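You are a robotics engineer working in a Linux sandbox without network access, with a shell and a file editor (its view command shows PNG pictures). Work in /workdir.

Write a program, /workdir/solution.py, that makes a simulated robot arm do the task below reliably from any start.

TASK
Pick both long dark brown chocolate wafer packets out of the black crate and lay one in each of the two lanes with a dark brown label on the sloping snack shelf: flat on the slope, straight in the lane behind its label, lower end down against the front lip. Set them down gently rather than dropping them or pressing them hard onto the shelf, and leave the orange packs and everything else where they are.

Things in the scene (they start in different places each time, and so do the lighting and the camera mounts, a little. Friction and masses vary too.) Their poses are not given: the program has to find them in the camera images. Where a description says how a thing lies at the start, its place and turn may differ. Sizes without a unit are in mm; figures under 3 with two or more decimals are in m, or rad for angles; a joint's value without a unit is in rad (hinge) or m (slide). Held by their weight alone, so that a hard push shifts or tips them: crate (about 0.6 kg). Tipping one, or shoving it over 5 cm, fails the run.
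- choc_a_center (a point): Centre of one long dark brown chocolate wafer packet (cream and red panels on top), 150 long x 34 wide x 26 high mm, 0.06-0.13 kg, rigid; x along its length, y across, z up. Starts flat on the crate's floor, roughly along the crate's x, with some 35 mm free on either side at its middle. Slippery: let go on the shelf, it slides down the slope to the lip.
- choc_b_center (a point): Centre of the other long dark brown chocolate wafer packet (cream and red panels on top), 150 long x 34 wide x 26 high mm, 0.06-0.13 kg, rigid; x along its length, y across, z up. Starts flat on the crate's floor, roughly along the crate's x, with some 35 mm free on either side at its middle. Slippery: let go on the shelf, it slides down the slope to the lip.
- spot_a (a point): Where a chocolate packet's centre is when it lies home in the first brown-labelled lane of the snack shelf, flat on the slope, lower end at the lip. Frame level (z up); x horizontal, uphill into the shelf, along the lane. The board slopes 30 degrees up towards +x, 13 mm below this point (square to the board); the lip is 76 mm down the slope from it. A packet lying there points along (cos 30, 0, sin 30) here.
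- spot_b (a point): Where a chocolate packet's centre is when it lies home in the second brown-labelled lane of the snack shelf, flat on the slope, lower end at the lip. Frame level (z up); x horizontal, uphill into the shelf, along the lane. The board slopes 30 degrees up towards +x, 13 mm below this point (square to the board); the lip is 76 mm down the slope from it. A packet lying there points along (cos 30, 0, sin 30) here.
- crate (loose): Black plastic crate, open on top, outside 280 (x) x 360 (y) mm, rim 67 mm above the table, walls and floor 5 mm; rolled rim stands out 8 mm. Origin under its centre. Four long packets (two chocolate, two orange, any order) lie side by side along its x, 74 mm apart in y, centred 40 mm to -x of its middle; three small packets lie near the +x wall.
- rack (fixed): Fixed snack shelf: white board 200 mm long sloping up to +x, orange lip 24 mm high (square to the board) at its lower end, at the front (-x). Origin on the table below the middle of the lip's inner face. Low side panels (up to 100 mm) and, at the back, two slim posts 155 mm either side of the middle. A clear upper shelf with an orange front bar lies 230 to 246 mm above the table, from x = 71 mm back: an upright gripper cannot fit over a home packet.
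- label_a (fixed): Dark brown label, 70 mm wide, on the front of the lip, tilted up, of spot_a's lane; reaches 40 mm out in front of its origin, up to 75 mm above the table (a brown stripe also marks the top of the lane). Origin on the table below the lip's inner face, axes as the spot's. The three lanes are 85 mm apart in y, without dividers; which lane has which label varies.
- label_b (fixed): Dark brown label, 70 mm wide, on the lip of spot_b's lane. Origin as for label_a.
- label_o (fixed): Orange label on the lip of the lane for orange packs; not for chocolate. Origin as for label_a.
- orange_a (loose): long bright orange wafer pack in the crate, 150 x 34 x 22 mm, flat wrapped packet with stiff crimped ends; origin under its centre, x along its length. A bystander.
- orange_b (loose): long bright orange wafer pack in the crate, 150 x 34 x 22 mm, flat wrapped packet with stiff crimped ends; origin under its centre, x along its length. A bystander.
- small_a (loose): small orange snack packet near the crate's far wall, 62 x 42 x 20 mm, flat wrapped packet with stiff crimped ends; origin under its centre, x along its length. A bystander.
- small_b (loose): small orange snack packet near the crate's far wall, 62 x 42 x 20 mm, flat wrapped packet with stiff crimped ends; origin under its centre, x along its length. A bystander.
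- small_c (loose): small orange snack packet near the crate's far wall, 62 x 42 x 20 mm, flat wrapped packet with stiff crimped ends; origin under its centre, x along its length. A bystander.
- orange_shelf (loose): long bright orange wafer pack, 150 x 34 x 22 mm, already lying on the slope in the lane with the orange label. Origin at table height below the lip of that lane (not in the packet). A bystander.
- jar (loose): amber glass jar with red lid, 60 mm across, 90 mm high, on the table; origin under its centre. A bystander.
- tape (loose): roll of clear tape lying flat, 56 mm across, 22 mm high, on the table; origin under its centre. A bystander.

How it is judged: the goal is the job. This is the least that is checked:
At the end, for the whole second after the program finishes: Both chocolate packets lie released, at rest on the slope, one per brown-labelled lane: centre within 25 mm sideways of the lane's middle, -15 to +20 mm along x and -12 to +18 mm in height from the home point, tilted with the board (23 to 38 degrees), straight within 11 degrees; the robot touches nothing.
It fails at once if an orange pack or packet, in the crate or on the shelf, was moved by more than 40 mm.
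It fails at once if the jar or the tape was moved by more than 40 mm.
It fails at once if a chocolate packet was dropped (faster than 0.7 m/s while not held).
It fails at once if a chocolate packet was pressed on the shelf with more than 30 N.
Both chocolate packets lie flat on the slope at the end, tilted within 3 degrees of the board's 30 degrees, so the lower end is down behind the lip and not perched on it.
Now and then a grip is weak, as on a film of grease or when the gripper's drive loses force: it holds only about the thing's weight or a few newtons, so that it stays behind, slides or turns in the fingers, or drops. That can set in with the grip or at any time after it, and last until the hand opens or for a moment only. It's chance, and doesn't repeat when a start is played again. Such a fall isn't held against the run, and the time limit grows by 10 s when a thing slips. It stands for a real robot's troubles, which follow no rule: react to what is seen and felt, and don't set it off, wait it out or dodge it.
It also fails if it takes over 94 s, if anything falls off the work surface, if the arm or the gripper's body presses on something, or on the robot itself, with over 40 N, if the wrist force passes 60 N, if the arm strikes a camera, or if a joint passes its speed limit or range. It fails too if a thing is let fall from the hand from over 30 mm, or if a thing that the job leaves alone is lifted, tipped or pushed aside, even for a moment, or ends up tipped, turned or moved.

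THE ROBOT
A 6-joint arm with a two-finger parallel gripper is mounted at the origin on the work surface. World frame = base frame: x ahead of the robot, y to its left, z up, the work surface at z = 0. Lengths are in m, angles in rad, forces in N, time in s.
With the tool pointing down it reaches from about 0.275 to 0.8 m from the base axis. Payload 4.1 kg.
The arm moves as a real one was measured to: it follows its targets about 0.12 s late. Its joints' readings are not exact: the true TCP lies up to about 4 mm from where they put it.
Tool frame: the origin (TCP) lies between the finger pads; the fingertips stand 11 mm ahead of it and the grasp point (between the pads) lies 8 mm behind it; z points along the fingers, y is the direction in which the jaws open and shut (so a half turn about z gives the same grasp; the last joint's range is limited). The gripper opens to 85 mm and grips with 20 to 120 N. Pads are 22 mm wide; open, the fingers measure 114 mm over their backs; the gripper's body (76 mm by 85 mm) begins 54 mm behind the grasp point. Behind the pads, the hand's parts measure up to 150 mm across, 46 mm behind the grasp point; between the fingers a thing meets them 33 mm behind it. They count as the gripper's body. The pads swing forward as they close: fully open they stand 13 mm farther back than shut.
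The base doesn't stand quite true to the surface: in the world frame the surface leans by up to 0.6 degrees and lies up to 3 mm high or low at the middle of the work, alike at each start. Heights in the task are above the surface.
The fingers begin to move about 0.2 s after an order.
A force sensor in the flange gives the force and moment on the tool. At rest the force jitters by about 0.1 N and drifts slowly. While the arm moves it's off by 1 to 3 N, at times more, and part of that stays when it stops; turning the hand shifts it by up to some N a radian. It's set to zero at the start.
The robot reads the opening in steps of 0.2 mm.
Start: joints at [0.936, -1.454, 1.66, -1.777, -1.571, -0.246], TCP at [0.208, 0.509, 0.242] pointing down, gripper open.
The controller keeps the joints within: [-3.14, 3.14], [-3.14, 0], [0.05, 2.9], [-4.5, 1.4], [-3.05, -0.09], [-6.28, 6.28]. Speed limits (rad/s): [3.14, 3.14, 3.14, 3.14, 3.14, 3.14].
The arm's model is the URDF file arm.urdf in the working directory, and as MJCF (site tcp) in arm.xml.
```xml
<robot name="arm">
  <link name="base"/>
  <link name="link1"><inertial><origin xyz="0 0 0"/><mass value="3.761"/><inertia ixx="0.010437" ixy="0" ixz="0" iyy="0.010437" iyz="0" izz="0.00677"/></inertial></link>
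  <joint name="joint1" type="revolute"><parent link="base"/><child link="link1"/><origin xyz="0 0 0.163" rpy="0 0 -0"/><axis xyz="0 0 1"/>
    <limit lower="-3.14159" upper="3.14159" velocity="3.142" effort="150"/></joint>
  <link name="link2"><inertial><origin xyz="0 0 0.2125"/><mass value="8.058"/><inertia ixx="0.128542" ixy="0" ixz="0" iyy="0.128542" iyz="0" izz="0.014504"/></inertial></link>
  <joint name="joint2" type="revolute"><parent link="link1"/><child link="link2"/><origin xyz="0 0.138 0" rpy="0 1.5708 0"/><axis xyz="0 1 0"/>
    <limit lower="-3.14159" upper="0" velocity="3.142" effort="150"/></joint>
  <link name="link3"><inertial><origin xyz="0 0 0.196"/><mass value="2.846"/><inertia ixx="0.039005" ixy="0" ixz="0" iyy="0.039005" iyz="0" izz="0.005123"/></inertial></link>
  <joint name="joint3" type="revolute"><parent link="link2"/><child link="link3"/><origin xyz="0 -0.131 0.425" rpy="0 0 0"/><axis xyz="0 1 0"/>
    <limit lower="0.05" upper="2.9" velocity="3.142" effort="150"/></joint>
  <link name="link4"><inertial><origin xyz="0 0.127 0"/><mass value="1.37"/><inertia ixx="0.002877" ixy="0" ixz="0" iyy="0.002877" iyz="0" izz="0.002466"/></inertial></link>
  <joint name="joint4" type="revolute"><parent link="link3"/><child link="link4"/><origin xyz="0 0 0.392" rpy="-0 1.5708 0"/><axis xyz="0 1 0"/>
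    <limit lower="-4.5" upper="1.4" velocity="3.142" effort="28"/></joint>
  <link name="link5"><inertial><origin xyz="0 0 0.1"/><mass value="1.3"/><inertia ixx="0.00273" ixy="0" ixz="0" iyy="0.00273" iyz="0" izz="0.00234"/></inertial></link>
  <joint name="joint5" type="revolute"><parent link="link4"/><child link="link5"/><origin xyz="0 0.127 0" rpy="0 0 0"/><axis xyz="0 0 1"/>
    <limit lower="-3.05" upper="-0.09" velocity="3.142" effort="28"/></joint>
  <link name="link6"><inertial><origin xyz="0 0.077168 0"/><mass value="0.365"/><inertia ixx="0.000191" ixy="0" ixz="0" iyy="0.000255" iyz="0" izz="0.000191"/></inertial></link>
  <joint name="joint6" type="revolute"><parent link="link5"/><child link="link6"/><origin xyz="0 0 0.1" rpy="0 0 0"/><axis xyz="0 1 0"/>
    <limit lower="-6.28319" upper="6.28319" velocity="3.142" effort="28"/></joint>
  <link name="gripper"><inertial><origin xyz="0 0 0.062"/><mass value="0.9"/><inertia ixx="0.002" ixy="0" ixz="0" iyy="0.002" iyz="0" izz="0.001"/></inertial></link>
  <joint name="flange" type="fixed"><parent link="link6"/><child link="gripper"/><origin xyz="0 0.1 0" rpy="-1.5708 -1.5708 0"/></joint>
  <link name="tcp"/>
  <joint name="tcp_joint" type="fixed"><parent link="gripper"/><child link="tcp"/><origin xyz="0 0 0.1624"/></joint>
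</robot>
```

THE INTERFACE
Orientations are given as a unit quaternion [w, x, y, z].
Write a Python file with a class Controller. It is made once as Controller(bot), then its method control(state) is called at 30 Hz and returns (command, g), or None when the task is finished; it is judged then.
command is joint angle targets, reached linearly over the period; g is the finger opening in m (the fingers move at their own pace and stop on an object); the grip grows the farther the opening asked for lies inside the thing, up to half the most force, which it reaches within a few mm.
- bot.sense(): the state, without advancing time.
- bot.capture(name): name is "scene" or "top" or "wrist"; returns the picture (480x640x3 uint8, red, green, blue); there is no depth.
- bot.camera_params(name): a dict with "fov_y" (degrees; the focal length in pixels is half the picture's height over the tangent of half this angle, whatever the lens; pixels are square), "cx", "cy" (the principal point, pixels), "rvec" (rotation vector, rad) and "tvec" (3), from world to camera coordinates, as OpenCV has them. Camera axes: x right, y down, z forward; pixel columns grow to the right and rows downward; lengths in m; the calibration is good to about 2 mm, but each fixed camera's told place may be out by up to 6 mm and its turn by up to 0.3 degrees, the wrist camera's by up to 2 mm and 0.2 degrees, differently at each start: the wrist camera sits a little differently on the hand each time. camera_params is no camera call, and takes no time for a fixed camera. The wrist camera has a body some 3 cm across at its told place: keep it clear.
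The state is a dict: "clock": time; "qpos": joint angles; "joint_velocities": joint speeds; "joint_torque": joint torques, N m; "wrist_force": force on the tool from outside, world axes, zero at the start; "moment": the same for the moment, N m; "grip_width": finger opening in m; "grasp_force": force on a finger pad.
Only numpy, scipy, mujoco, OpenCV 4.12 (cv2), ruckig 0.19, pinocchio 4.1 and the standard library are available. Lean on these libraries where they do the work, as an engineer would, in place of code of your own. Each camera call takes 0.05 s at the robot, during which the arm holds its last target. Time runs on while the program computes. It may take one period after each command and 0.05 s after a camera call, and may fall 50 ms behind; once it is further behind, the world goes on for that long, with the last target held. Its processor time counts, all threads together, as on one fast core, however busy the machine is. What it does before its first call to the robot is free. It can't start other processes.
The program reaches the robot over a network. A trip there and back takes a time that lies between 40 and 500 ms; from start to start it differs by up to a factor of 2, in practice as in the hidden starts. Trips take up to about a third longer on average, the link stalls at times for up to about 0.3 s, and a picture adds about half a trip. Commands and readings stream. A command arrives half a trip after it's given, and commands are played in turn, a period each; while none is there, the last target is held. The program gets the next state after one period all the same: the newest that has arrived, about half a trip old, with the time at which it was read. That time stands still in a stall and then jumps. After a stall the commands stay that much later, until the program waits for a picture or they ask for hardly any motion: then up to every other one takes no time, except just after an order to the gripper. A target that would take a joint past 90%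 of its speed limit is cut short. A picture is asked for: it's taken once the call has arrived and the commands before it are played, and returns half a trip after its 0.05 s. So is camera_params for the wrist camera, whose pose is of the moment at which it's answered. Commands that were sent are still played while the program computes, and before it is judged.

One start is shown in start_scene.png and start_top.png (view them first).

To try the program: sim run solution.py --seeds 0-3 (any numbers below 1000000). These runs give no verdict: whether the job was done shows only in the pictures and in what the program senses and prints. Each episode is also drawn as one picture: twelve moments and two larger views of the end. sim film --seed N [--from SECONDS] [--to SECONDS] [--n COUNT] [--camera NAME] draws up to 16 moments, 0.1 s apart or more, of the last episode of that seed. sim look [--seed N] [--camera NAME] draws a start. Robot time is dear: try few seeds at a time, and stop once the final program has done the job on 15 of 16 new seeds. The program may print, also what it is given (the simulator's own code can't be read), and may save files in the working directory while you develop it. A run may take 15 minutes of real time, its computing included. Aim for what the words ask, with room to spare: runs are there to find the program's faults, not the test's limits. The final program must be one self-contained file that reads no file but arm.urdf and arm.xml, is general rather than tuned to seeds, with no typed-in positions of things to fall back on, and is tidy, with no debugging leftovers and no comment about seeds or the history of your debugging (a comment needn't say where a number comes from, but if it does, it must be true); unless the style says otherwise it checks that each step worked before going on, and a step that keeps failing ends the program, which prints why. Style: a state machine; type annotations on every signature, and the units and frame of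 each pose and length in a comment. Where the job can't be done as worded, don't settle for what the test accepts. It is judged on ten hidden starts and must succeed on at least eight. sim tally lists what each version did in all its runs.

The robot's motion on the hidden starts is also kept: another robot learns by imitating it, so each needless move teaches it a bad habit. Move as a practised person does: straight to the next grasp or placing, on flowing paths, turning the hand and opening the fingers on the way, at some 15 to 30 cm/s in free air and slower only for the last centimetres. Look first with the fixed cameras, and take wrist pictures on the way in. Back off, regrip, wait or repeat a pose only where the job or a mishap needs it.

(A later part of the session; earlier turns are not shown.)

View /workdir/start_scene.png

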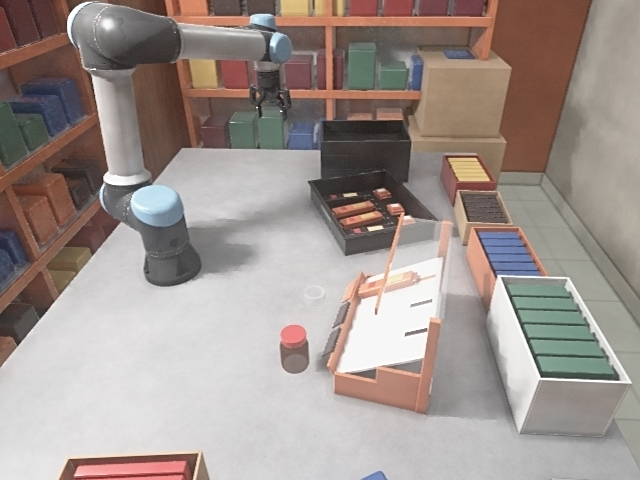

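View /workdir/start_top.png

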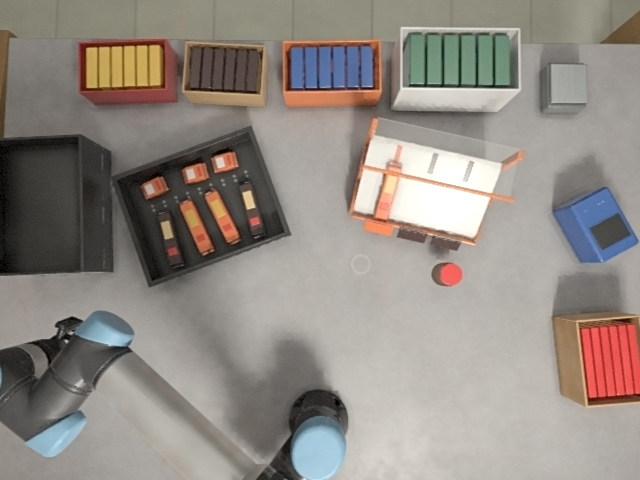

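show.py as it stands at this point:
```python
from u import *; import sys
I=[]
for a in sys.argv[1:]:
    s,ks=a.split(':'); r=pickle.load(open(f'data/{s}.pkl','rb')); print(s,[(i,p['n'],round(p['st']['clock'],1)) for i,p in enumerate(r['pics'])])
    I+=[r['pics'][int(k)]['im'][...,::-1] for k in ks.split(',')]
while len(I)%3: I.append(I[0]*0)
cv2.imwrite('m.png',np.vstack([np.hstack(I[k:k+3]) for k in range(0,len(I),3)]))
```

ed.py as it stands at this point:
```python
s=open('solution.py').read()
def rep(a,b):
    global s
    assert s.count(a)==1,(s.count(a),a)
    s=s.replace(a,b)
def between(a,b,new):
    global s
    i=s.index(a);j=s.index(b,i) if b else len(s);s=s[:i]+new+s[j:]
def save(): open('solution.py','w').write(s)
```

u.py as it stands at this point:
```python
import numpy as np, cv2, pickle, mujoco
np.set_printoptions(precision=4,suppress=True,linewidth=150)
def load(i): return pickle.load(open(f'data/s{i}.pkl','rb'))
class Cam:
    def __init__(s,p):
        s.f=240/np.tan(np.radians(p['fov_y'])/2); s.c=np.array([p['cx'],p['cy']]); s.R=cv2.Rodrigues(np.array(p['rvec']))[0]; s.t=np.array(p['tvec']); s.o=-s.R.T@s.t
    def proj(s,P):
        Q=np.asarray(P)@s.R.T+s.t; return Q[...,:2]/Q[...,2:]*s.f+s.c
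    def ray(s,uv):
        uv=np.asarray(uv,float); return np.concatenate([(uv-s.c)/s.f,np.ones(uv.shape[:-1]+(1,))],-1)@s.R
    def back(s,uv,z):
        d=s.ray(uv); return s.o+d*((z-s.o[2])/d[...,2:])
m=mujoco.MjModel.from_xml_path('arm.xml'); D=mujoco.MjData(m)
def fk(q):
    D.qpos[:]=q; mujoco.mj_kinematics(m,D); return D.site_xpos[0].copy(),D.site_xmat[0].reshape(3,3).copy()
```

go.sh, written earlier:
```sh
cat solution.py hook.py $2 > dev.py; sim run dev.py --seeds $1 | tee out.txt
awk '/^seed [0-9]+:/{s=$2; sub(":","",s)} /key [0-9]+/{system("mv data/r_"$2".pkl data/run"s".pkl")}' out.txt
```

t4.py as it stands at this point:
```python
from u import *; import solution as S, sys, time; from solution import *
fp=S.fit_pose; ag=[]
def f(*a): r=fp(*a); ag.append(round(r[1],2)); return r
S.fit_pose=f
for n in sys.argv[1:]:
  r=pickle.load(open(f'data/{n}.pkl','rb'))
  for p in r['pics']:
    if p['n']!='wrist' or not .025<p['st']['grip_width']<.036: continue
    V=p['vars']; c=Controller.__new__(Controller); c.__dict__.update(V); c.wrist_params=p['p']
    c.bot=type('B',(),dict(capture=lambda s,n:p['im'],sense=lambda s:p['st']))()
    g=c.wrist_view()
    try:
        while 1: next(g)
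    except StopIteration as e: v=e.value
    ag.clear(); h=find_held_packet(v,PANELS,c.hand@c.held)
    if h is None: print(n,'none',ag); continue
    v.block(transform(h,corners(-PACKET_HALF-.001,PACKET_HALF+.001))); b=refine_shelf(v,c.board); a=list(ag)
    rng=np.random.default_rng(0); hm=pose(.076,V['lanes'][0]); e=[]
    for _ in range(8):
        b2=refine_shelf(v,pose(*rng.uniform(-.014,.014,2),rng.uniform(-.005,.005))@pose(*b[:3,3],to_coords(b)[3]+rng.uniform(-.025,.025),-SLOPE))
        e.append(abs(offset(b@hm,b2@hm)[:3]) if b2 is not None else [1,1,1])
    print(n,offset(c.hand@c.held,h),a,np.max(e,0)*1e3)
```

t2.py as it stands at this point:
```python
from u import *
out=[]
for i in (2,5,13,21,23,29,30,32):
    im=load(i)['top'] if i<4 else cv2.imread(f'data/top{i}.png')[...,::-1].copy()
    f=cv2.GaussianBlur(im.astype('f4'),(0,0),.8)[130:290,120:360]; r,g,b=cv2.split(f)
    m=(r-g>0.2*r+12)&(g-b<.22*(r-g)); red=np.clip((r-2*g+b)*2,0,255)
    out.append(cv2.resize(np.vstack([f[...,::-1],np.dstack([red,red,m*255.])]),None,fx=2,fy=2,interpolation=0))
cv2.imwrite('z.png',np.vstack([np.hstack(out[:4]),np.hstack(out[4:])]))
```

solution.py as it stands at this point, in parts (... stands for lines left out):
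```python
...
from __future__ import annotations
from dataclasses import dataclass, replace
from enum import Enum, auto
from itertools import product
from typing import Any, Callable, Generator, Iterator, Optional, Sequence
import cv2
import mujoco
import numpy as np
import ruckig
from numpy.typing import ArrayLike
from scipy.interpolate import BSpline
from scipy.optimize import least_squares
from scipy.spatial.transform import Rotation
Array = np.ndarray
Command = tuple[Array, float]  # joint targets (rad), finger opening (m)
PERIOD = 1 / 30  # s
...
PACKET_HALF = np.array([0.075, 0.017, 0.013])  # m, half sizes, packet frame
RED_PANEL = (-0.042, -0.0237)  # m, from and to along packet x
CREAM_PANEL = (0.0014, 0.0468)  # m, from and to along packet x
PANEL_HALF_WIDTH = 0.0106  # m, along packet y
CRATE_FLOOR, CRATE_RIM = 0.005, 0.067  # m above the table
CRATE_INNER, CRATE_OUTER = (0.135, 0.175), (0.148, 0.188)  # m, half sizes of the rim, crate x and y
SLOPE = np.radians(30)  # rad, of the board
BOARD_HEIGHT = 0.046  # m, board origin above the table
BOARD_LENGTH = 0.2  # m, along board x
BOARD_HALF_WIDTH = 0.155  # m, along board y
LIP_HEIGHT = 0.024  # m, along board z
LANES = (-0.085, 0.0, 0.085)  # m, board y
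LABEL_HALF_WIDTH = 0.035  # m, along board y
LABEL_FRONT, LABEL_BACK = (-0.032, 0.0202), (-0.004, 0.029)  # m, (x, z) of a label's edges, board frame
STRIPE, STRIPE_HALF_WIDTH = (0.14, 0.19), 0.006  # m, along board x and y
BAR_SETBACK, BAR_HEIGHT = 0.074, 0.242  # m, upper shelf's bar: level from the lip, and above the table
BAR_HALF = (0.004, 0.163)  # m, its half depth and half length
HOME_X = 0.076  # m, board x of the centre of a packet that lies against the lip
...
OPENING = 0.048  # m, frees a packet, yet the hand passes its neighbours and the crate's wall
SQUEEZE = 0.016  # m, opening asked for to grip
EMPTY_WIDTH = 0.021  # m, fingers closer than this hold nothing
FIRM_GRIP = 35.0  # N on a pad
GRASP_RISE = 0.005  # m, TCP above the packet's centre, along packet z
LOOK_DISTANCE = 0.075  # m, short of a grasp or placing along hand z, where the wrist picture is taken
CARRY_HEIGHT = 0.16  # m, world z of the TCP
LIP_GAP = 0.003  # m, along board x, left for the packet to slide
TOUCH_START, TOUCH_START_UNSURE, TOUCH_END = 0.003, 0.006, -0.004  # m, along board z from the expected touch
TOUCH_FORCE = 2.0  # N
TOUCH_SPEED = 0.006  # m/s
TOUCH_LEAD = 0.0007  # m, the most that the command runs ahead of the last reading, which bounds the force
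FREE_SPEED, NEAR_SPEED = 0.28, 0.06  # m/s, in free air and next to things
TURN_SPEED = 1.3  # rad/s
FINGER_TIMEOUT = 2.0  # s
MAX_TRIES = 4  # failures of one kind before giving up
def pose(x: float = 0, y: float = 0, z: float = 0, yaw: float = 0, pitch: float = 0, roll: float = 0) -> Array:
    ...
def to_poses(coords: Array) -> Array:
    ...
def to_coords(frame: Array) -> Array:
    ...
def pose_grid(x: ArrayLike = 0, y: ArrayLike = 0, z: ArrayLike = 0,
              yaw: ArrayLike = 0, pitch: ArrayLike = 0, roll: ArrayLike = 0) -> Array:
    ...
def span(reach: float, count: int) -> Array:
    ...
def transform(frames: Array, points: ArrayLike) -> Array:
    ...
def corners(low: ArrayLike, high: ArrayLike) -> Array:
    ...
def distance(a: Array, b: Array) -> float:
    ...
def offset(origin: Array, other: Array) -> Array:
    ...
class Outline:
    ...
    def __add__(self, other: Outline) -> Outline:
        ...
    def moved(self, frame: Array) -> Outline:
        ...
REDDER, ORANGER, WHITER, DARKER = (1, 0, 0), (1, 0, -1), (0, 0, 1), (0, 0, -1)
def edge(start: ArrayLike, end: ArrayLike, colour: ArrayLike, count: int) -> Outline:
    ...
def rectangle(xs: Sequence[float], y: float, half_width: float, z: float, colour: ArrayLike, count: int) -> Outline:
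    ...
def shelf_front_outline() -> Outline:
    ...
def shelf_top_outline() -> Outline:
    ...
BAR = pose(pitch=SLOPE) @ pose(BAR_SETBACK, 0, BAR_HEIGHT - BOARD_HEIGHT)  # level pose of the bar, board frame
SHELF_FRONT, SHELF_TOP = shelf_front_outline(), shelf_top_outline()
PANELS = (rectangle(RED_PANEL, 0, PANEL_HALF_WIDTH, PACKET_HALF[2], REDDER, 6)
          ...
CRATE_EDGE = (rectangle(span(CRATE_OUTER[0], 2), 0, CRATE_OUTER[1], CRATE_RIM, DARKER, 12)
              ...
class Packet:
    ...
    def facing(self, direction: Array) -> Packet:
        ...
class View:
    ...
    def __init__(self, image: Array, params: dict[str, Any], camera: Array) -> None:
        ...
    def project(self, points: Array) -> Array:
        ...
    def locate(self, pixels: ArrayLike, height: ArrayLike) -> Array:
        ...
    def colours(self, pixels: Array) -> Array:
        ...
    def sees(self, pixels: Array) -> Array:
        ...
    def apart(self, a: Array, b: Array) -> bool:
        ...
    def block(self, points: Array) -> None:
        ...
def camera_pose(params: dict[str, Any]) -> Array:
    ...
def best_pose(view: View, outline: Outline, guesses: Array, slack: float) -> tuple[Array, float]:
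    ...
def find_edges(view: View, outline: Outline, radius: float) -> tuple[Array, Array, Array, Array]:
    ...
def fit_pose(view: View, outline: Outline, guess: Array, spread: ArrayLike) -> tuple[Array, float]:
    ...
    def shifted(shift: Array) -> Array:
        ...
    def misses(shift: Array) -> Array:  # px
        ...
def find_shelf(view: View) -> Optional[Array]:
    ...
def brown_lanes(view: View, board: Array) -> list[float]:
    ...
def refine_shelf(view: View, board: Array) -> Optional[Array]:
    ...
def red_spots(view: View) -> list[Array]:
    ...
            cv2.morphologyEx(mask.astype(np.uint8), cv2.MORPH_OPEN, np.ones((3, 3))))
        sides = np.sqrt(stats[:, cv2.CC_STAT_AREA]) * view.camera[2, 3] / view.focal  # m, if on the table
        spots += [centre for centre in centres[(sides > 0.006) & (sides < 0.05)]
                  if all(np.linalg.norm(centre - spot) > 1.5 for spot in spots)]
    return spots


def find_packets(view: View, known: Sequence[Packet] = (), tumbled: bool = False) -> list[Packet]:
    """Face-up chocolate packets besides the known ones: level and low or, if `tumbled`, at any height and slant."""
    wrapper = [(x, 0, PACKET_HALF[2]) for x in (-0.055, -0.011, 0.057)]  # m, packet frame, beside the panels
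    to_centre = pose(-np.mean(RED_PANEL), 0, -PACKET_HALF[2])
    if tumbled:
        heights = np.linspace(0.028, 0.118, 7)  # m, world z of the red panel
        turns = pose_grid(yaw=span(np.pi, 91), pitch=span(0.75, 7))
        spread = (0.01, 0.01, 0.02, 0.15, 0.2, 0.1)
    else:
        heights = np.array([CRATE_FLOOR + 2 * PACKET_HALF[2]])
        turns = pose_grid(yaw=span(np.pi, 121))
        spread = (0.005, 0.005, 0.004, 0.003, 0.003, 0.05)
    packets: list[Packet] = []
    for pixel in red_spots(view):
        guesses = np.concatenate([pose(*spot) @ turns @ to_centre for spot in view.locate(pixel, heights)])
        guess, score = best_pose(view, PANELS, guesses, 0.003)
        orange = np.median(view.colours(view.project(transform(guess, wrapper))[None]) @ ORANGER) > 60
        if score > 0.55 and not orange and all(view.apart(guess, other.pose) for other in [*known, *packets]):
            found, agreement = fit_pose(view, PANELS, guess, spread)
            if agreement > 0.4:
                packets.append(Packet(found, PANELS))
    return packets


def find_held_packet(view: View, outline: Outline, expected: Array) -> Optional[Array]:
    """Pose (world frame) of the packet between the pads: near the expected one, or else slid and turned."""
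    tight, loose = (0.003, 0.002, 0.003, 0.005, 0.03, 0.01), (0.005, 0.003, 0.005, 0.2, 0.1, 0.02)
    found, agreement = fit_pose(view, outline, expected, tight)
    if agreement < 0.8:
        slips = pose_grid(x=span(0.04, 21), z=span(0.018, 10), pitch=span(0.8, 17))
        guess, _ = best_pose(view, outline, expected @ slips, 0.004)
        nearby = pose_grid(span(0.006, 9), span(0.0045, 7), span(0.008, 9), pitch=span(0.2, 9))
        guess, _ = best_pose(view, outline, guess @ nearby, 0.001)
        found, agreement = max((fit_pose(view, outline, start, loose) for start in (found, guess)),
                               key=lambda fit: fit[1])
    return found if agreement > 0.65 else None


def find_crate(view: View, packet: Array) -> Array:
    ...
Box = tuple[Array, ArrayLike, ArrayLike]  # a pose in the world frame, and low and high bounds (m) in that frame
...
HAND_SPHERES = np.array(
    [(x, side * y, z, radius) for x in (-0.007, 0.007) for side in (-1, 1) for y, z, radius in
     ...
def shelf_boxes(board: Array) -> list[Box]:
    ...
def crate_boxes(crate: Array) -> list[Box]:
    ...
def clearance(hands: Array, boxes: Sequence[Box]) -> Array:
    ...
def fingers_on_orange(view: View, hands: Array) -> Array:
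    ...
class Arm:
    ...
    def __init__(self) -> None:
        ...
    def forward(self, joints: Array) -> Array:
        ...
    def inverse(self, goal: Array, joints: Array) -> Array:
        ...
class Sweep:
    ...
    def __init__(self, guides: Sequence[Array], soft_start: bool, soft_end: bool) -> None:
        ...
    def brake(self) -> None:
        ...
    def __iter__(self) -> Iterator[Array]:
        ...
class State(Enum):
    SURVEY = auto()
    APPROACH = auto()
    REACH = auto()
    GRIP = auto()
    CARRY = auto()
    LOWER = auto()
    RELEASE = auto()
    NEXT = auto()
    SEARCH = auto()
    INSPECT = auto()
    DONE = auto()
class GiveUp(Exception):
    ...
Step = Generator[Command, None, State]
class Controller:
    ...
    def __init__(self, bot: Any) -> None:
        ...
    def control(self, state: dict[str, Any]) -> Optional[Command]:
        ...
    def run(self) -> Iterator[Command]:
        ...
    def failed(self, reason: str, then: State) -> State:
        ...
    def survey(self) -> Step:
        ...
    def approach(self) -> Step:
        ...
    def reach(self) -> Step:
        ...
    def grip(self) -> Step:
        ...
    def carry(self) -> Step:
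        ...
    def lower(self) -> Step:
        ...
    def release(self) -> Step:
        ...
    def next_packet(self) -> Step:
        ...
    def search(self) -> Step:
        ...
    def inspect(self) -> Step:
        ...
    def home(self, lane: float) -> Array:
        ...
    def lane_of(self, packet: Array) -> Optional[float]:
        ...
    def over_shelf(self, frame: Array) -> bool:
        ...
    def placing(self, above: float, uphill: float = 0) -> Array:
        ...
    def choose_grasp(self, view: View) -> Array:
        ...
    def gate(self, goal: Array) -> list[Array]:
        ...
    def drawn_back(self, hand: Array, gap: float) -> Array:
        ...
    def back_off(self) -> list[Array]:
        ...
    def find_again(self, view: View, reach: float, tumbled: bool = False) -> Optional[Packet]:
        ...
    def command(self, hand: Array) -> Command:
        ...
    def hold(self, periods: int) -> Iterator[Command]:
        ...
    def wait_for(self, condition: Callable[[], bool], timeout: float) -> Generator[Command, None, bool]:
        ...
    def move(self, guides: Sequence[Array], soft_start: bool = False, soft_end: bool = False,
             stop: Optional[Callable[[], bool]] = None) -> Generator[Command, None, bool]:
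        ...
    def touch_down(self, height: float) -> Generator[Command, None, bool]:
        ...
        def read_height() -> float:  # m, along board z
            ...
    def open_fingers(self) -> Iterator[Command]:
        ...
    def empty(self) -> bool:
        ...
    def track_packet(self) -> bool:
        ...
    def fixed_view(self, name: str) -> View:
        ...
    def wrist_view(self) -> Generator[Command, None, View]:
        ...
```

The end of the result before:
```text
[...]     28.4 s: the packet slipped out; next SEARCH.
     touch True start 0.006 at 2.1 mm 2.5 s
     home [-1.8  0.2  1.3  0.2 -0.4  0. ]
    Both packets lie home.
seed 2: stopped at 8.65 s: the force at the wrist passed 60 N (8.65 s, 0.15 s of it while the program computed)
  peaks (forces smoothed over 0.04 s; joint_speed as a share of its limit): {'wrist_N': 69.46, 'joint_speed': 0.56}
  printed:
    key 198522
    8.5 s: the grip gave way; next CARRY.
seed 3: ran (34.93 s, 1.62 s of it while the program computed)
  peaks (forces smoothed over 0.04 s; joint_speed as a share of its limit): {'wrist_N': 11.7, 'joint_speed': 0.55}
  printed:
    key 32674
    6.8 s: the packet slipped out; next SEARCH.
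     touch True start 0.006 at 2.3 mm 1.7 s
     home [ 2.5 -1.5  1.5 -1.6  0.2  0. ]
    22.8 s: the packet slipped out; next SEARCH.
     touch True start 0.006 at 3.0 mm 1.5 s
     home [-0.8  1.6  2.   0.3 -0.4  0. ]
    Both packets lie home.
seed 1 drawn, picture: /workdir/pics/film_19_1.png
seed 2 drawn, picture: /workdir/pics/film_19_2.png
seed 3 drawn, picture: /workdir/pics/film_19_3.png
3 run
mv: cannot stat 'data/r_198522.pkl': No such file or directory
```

```bash
cd /workdir; cp data/run1.pkl data/dropB1.pkl; cp data/run3.pkl data/dropB3.pkl; python show.py dropB1:2,3,4,-6,-5,-4,-3,-2,-1 dropB3:5,7,8; sim film --seed 2 --from 7.9 --to 8.65 --n 8 --camera wrist
```

View /workdir/m.png

View /workdir/pics/part_1_2.png

```text
dropB1 [(0, 'top', 0.6), (1, 'wrist', 3.3), (2, 'wrist', 6.7), (3, 'wrist', 8.6), (4, 'wrist', 9.4), (5, 'wrist', 11.0), (6, 'wrist', 16.6), (7, 'wrist', 21.0), (8, 'wrist', 23.8), (9, 'wrist', 27.6), (10, 'wrist', 29.9), (11, 'top', 30.4), (12, 'scene', 30.8), (13, 'wrist', 32.4), (14, 'wrist', 36.6), (15, 'wrist', 41.1)]
dropB3 [(0, 'top', 0.4), (1, 'wrist', 2.9), (2, 'wrist', 7.2), (3, 'wrist', 8.8), (4, 'wrist', 13.4), (5, 'wrist', 16.9), (6, 'wrist', 20.1), (7, 'wrist', 23.1), (8, 'top', 23.6), (9, 'wrist', 24.9), (10, 'wrist', 29.4), (11, 'wrist', 32.6)]
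picture: /workdir/pics/part_1_2.png
```

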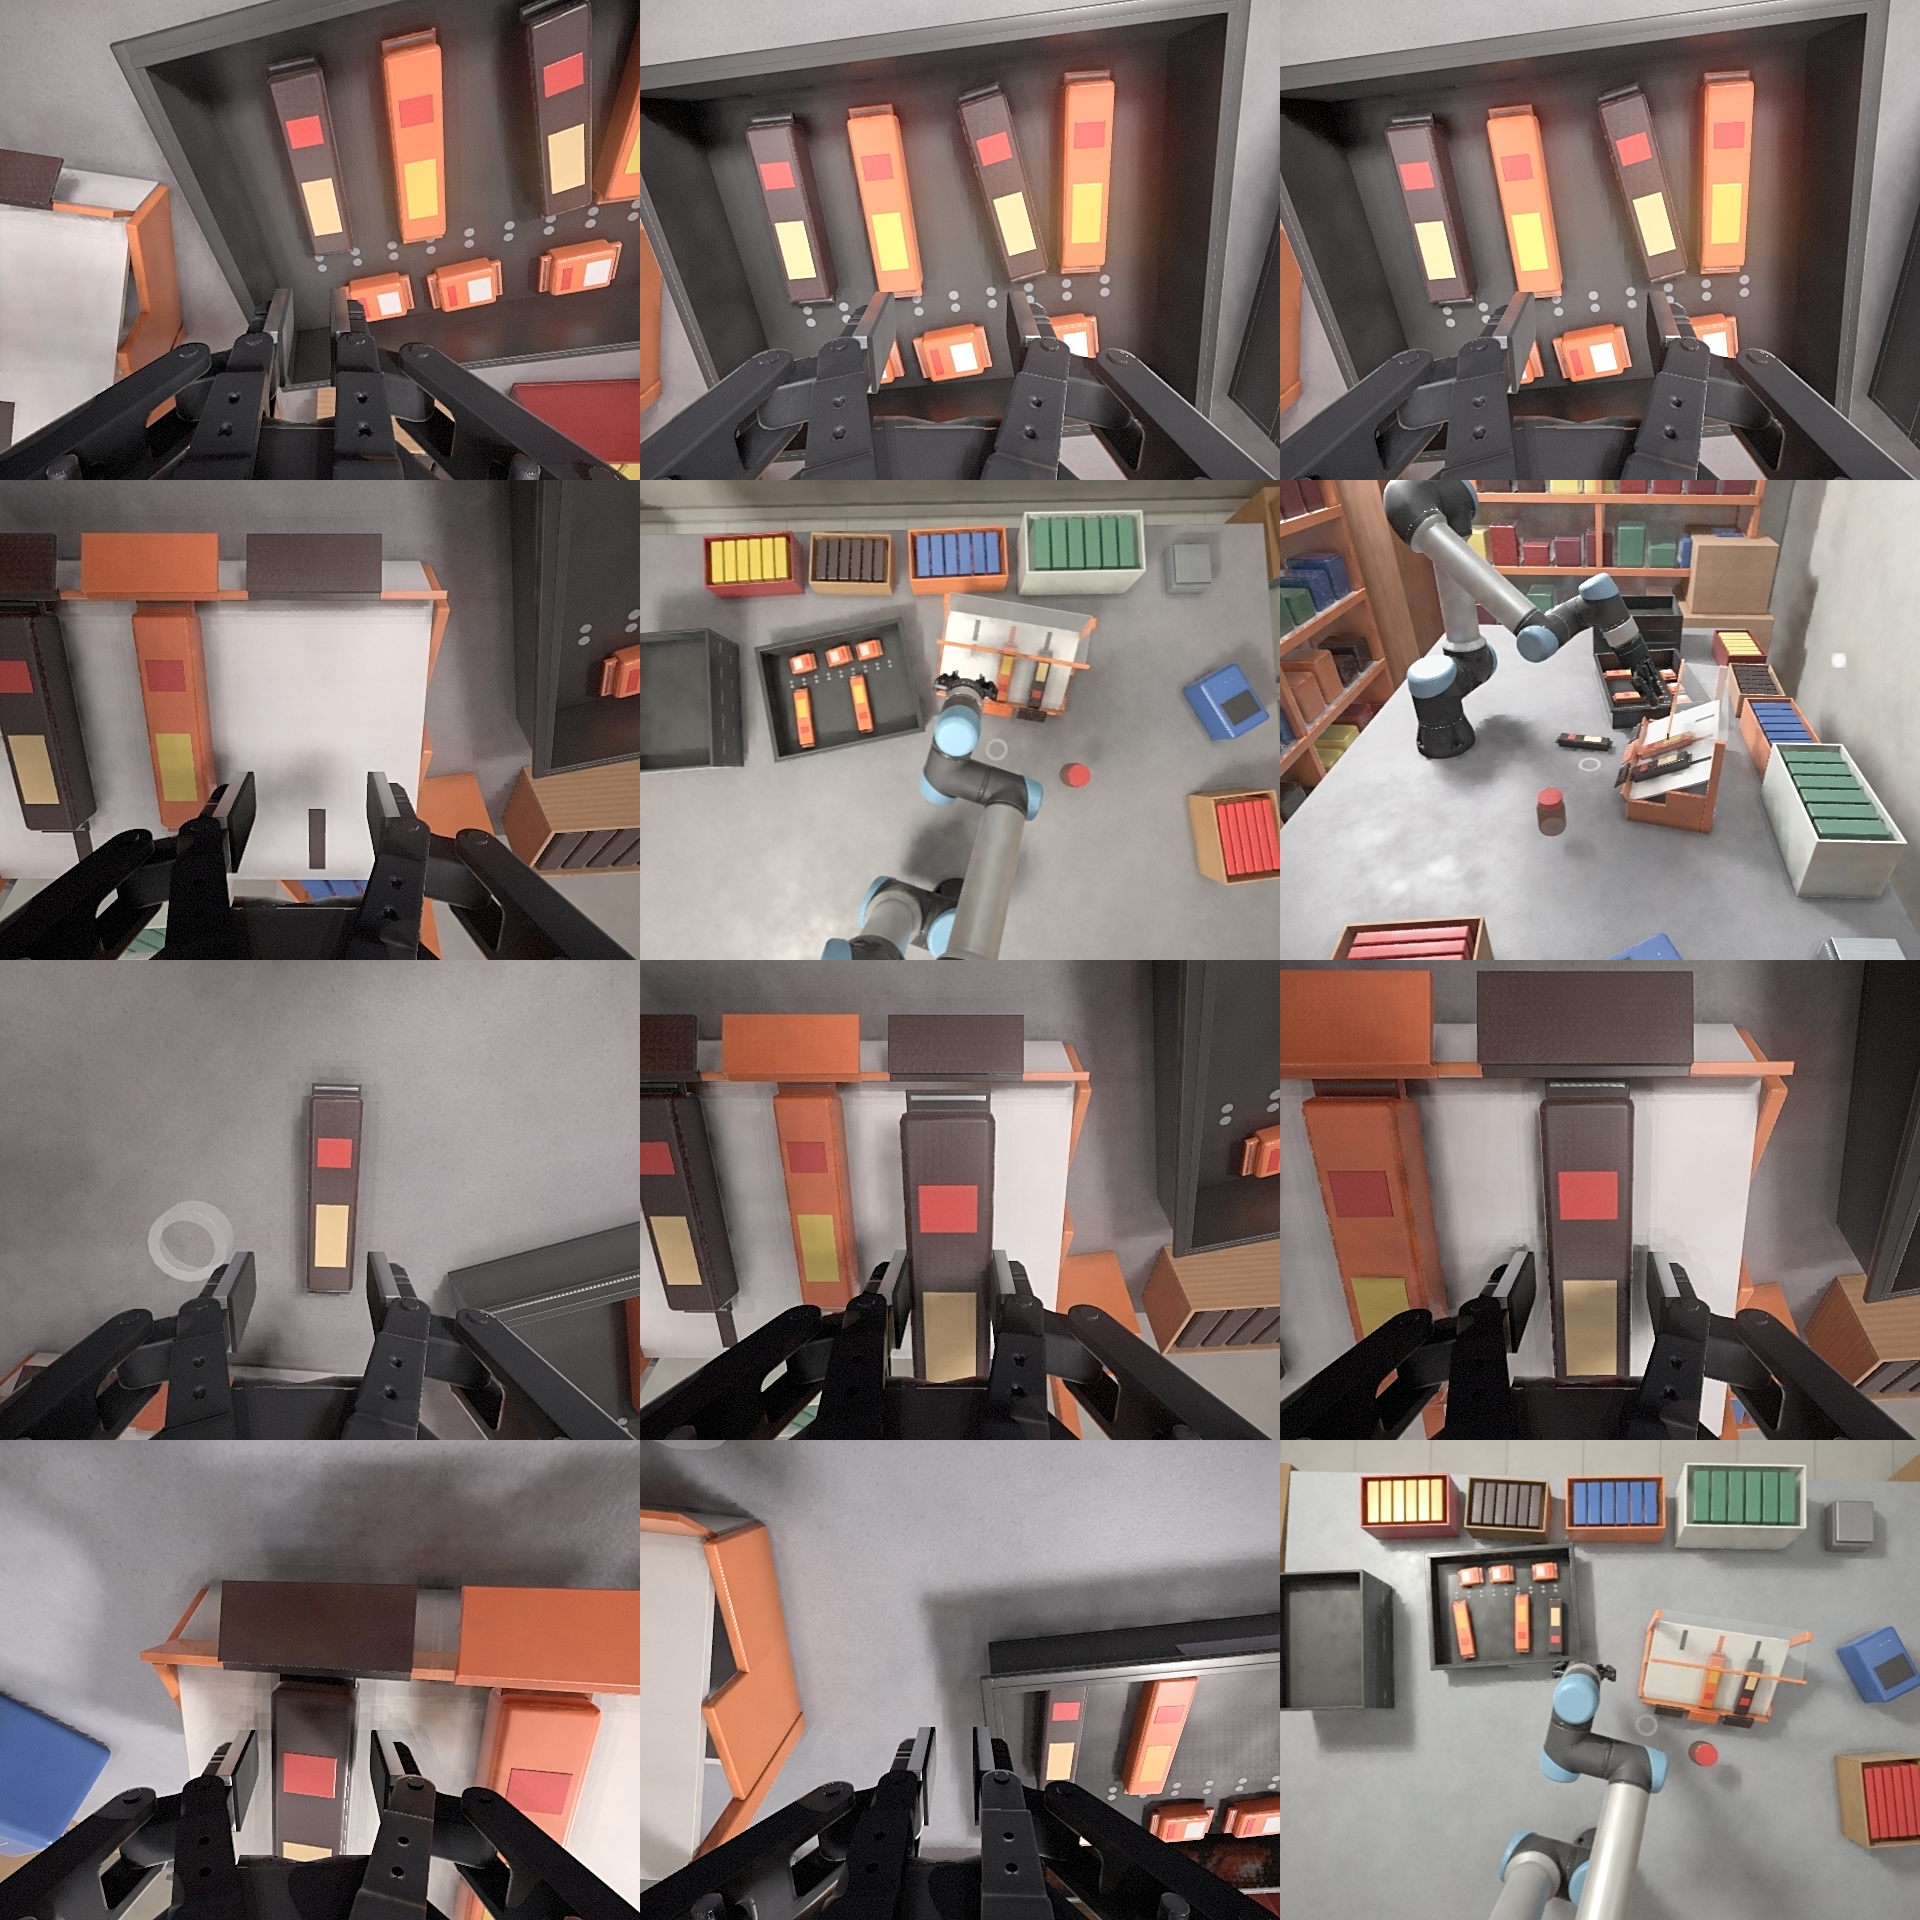

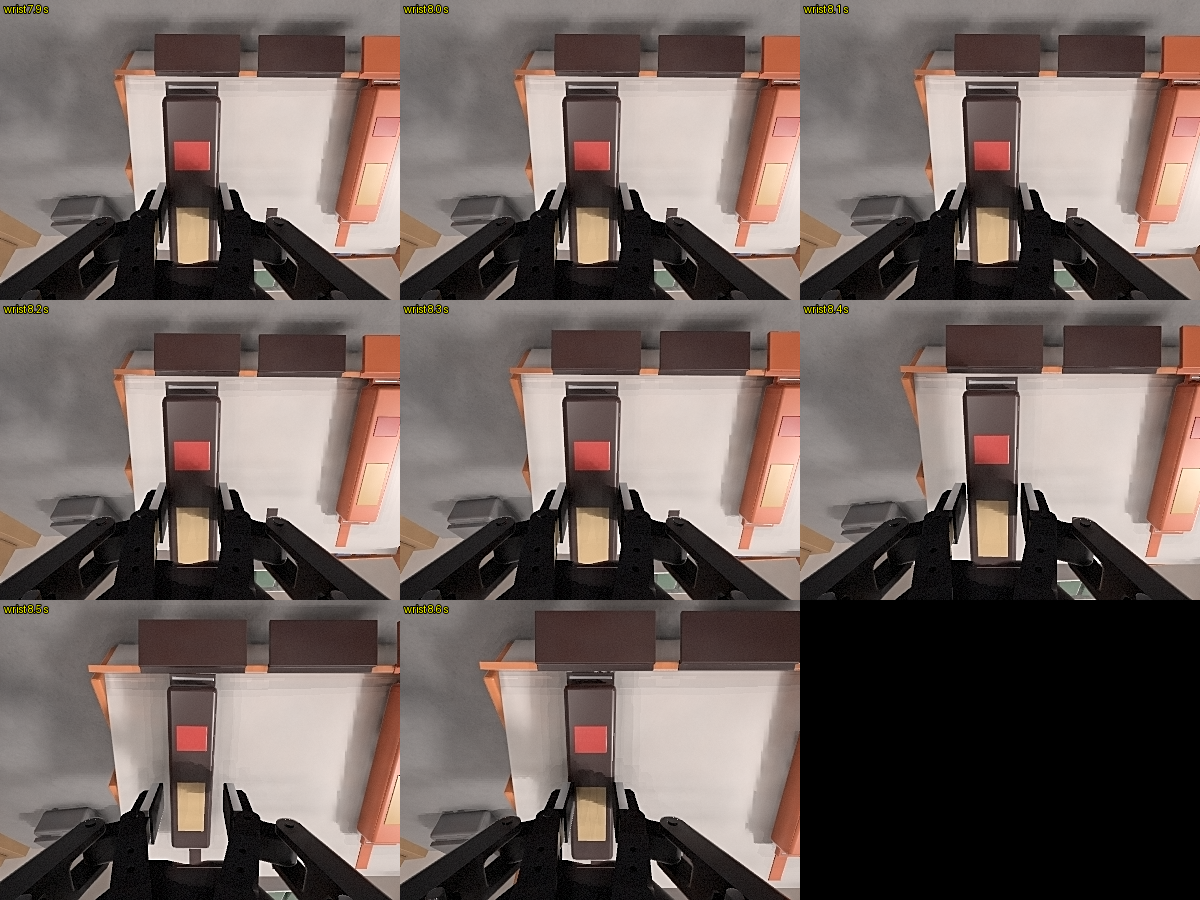

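```bash
cd /workdir; python - <<'E'
from ed import *
between("    if tumbled:\n","def find_held_packet",'''    if tumbled:
        heights, pitches = np.linspace(0.028, 0.118, 7), (0, -0.25, 0.25, -0.5, 0.5)  # m, world z of the red panel; rad
        spread = (0.01, 0.01, 0.02, 0.15, 0.2, 0.1)
    else:
        heights, pitches = np.array([CRATE_FLOOR + 2 * PACKET_HALF[2]]), (0,)
        spread = (0.005, 0.005, 0.004, 0.003, 0.003, 0.05)
    turn_sets = [pose_grid(yaw=span(np.pi, 121), pitch=pitch) @ to_centre for pitch in pitches]
    packets: list[Packet] = []
    for pixel in red_spots(view):
        spots = [pose(*spot) for spot in view.locate(pixel, heights)]
        guesses = [best_pose(view, PANELS, np.concatenate([spot @ turns for spot in spots]), 0.003)
                   for turns in turn_sets]
        fits = [fit_pose(view, PANELS, guess, spread) for guess, score in guesses
                if score > 0.55 and not wrapped_in_orange(view, guess)]
        found, agreement = max(fits, key=lambda fit: fit[1], default=(None, 0))
        if agreement > 0.4 and all(view.apart(found, other.pose) for other in [*known, *packets]):
            packets.append(Packet(found, PANELS))
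    return packets


''')
rep("    wrapper = [(x, 0, PACKET_HALF[2]) for x in (-0.055, -0.011, 0.057)]  # m, packet frame, beside the panels\n","")
rep("def find_packets(",'''def wrapped_in_orange(view: View, packet: Array) -> bool:
    """Whether what lies at this pose (world frame) is an orange pack."""
    wrapper = [(x, 0, PACKET_HALF[2]) for x in (-0.055, -0.011, 0.057)]  # m, packet frame, beside the panels
    return bool(np.median(view.colours(view.project(transform(packet, wrapper))[None]) @ ORANGER) > 60)


def find_packets(''')
save()
E
cat > t5.py <<'E'
from u import *; import solution as S, sys, time; from solution import *
for a in sys.argv[1:]:
  n,ks=a.split(':'); r=pickle.load(open(f'data/{n}.pkl','rb'))
  for k in ks.split(','):
    p=r['pics'][int(k)]
    V=p['vars']; c=Controller.__new__(Controller); c.__dict__.update(V); c.wrist_params=p['p']
    c.bot=type('B',(),dict(capture=lambda s,n:p['im'],sense=lambda s:p['st']))()
    g=c.wrist_view()
    try:
        while 1: next(g)
    except StopIteration as e: v=e.value
    t=time.process_time(); P=find_packets(v,tumbled=True); print(n,k,round(time.process_time()-t,2),*[to_coords(q.pose).round(3) for q in P])
E
OMP_NUM_THREADS=1 python t5.py dropB1:2,3,4,5,10,13,15 dropB3:2,3,7,9 dropA4:8
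python - <<'E'
from u import *; from solution import *
print([len(find_packets(View(load(i)['top'] if i<4 else cv2.imread(f'data/top{i}.png')[...,::-1].copy(),p:=load(i if i<4 else 1)['top_p'],camera_pose(p)))) for i in range(34)])
for i in range(4):
  d=load(i); print(*[[to_coords(q.pose)[[0,1,3]] for q in find_packets(View(d[n],d[n+'_p'],camera_pose(d[n+'_p'])))] for n in('top','scene')])
E
sh go.sh 12-14; sh go.sh 0
cat > fz.py <<'E'
from u import *; import sys, itertools
for s in sys.argv[1:]:
    L=pickle.load(open(f'data/run{s}.pkl','rb'))['log']; o=[]
    for n,g in itertools.groupby(L,lambda l:l[2]):
        g=list(g);F=np.array([l[0]['wrist_force'] for l in g]); o.append(f"{n[:3]} {len(g)/30:.1f}s {np.linalg.norm(F-np.median(F,0),axis=1).max():.0f}N")
    print(s,' | '.join(o))
E
python fz.py 0 12 13 14
```

```text
dropB1 2 0.48 [ 0.503  0.319  0.022  0.357 -0.008 -0.003] [ 0.533  0.16   0.021  0.155 -0.01   0.006] [ 0.536  0.295  0.085 -3.093  0.495 -0.051] [ 0.489  0.212  0.091  0.141 -0.115  0.012]
dropB1 3 0.44 [0.5   0.323 0.021 0.359 0.004 0.004] [ 0.53   0.163  0.02   0.159 -0.002 -0.022]
dropB1 4 0.43 [0.501 0.323 0.021 0.359 0.008 0.   ] [ 0.531  0.163  0.02   0.162 -0.01  -0.017]
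dropB1 5 0.44 [ 0.531  0.164  0.02   0.159  0.001 -0.017] [0.5   0.323 0.021 0.361 0.    0.003]
dropB1 10 0.09 [ 0.558 -0.21   0.097 -0.208 -0.519  0.013]
dropB1 13 0.07 [ 0.374 -0.003  0.014 -0.154  0.004  0.003]
dropB1 15 0.13 [ 0.592 -0.044  0.1   -0.206 -0.532  0.032]
dropB3 2 0.31 [ 0.411 -0.073  0.026 -0.133  0.078  0.212] [ 0.687  0.13   0.016  2.892  0.529 -0.001]
dropB3 3 0.14 [ 0.417 -0.068  0.014 -0.19   0.006  0.01 ]
dropB3 7 0.18 [ 0.553  0.092  0.018 -1.514  0.154  0.005] [ 0.675  0.316  0.017 -3.051  0.561  0.05 ]
dropB3 9 0.13 [ 0.585  0.126  0.019  0.018 -0.008  0.012]
dropA4 8 0.11 [ 0.457 -0.233  0.097 -0.162 -0.527  0.   ]
[2, 2, 2, 2, 2, 2, 2, 2, 2, 2, 2, 2, 2, 2, 2, 2, 2, 2, 2, 2, 2, 2, 2, 2, 2, 2, 2, 2, 2, 2, 2, 2, 2, 2]
[array([ 0.52  ,  0.407 , -0.2377]), array([ 0.5121,  0.3292, -0.0526])] [array([ 0.5144,  0.4262, -0.2696]), array([0.5061, 0.3443, 0.0126])]
[array([0.5257, 0.1718, 0.1484]), array([0.4975, 0.319 , 0.2018])] [array([0.504 , 0.3145, 0.2912]), array([0.5317, 0.1675, 0.172 ])]
[array([ 0.4925,  0.2986, -0.1648]), array([ 0.4818,  0.225 , -0.2003])] [array([ 0.4836,  0.315 , -0.2477])]
[array([0.5942, 0.1337, 0.1251]), array([0.5842, 0.2863, 0.0103])] [array([0.5797, 0.2912, 0.052 ])]
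seed 12: ran (25.57 s, 0.2 s of it while the program computed)
  peaks (forces smoothed over 0.04 s; joint_speed as a share of its limit): {'wrist_N': 8.63, 'joint_speed': 0.53}
  printed:
    key 109800
     touch True start 0.003 at 0.9 mm 1.5 s
     home [-1.7  0.2  1.3 -0.1 -0.4 -0. ]
     touch True start 0.006 at 1.8 mm 2.5 s
     home [-1.3 -0.1  1.1 -0.1 -0.4 -0. ]
    Both packets lie home.
seed 13: ran (24.2 s, 0.3 s of it while the program computed)
  peaks (forces smoothed over 0.04 s; joint_speed as a share of its limit): {'wrist_N': 12.63, 'joint_speed': 0.52}
  printed:
    key 74876
    0.1 s: two brown labels and two chocolate packets are not seen; next SURVEY.
     touch True start 0.003 at 0.2 mm 1.4 s
     home [-0.7  1.7 -0.4 -0.2 -0.5 -0. ]
     touch True start 0.003 at 0.9 mm 1.1 s
     home [-1.   1.6  0.7 -0.2 -0.4  0. ]
    Both packets lie home.
seed 14: ran (26.22 s, 0.13 s of it while the program computed)
  peaks (forces smoothed over 0.04 s; joint_speed as a share of its limit): {'wrist_N': 10.8, 'joint_speed': 0.53}
  printed:
    key 193088
     touch True start 0.003 at 1.2 mm 1.5 s
     home [-0.4  0.8  1.  -0.  -0.6  0. ]
     touch True start 0.003 at 1.6 mm 1.1 s
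     home [-0.7  1.   1.4  0.  -0.3  0. ]
    Both packets lie home.
seed 12 drawn, picture: /workdir/pics/film_22_12.png
seed 13 drawn, picture: /workdir/pics/film_22_13.png
seed 14 drawn, picture: /workdir/pics/film_22_14.png
3 run
seed 0: ran (28.74 s, 0.26 s of it while the program computed)
  peaks (forces smoothed over 0.04 s; joint_speed as a share of its limit): {'wrist_N': 12.18, 'joint_speed': 0.54}
  printed:
    key 95600
    8.2 s: the grip gave way; next CARRY.
     touch True start 0.006 at 0.5 mm 3.2 s
     home [-0.6  0.  -0.5 -0.  -0.8  0. ]
     touch True start 0.003 at -0.0 mm 1.9 s
     home [-1.1  1.2 -0.2 -0.  -0.4 -0. ]
    Both packets lie home.
seed 0 drawn, picture: /workdir/pics/film_23_0.png
1 run
0 SUR 0.0s 0N | APP 1.9s 8N | REA 0.9s 2N | GRI 0.6s 1N | CAR 3.0s 5N | LOW 0.3s 1N | CAR 0.7s 2N | LOW 4.2s 2N | REL 0.6s 2N | APP 2.8s 5N | REA 0.9s 2N | GRI 0.6s 1N | CAR 2.5s 7N | LOW 2.9s 2N | REL 0.6s 12N | NEX 0.9s 2N
12 SUR 0.0s 0N | APP 2.2s 5N | REA 0.9s 2N | GRI 0.6s 1N | CAR 3.2s 3N | LOW 2.5s 3N | REL 0.6s 8N | APP 2.5s 4N | REA 0.9s 2N | GRI 0.6s 16N | CAR 2.1s 5N | LOW 3.5s 2N | REL 0.6s 2N | NEX 0.9s 2N
13 SUR 0.1s 0N | APP 2.2s 5N | REA 0.9s 3N | GRI 0.5s 15N | CAR 3.2s 5N | LOW 2.4s 3N | REL 0.5s 10N | APP 2.8s 4N | REA 0.9s 2N | GRI 0.5s 5N | CAR 2.4s 27N | LOW 2.1s 4N | REL 0.5s 12N | NEX 0.9s 2N
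14 SUR 0.0s 0N | APP 2.1s 3N | REA 0.9s 2N | GRI 0.6s 1N | CAR 3.5s 21N | LOW 2.5s 3N | REL 0.6s 7N | APP 3.3s 4N | REA 0.9s 2N | GRI 0.6s 15N | CAR 2.7s 6N | LOW 2.1s 5N | REL 0.6s 8N | NEX 0.9s 2N
```

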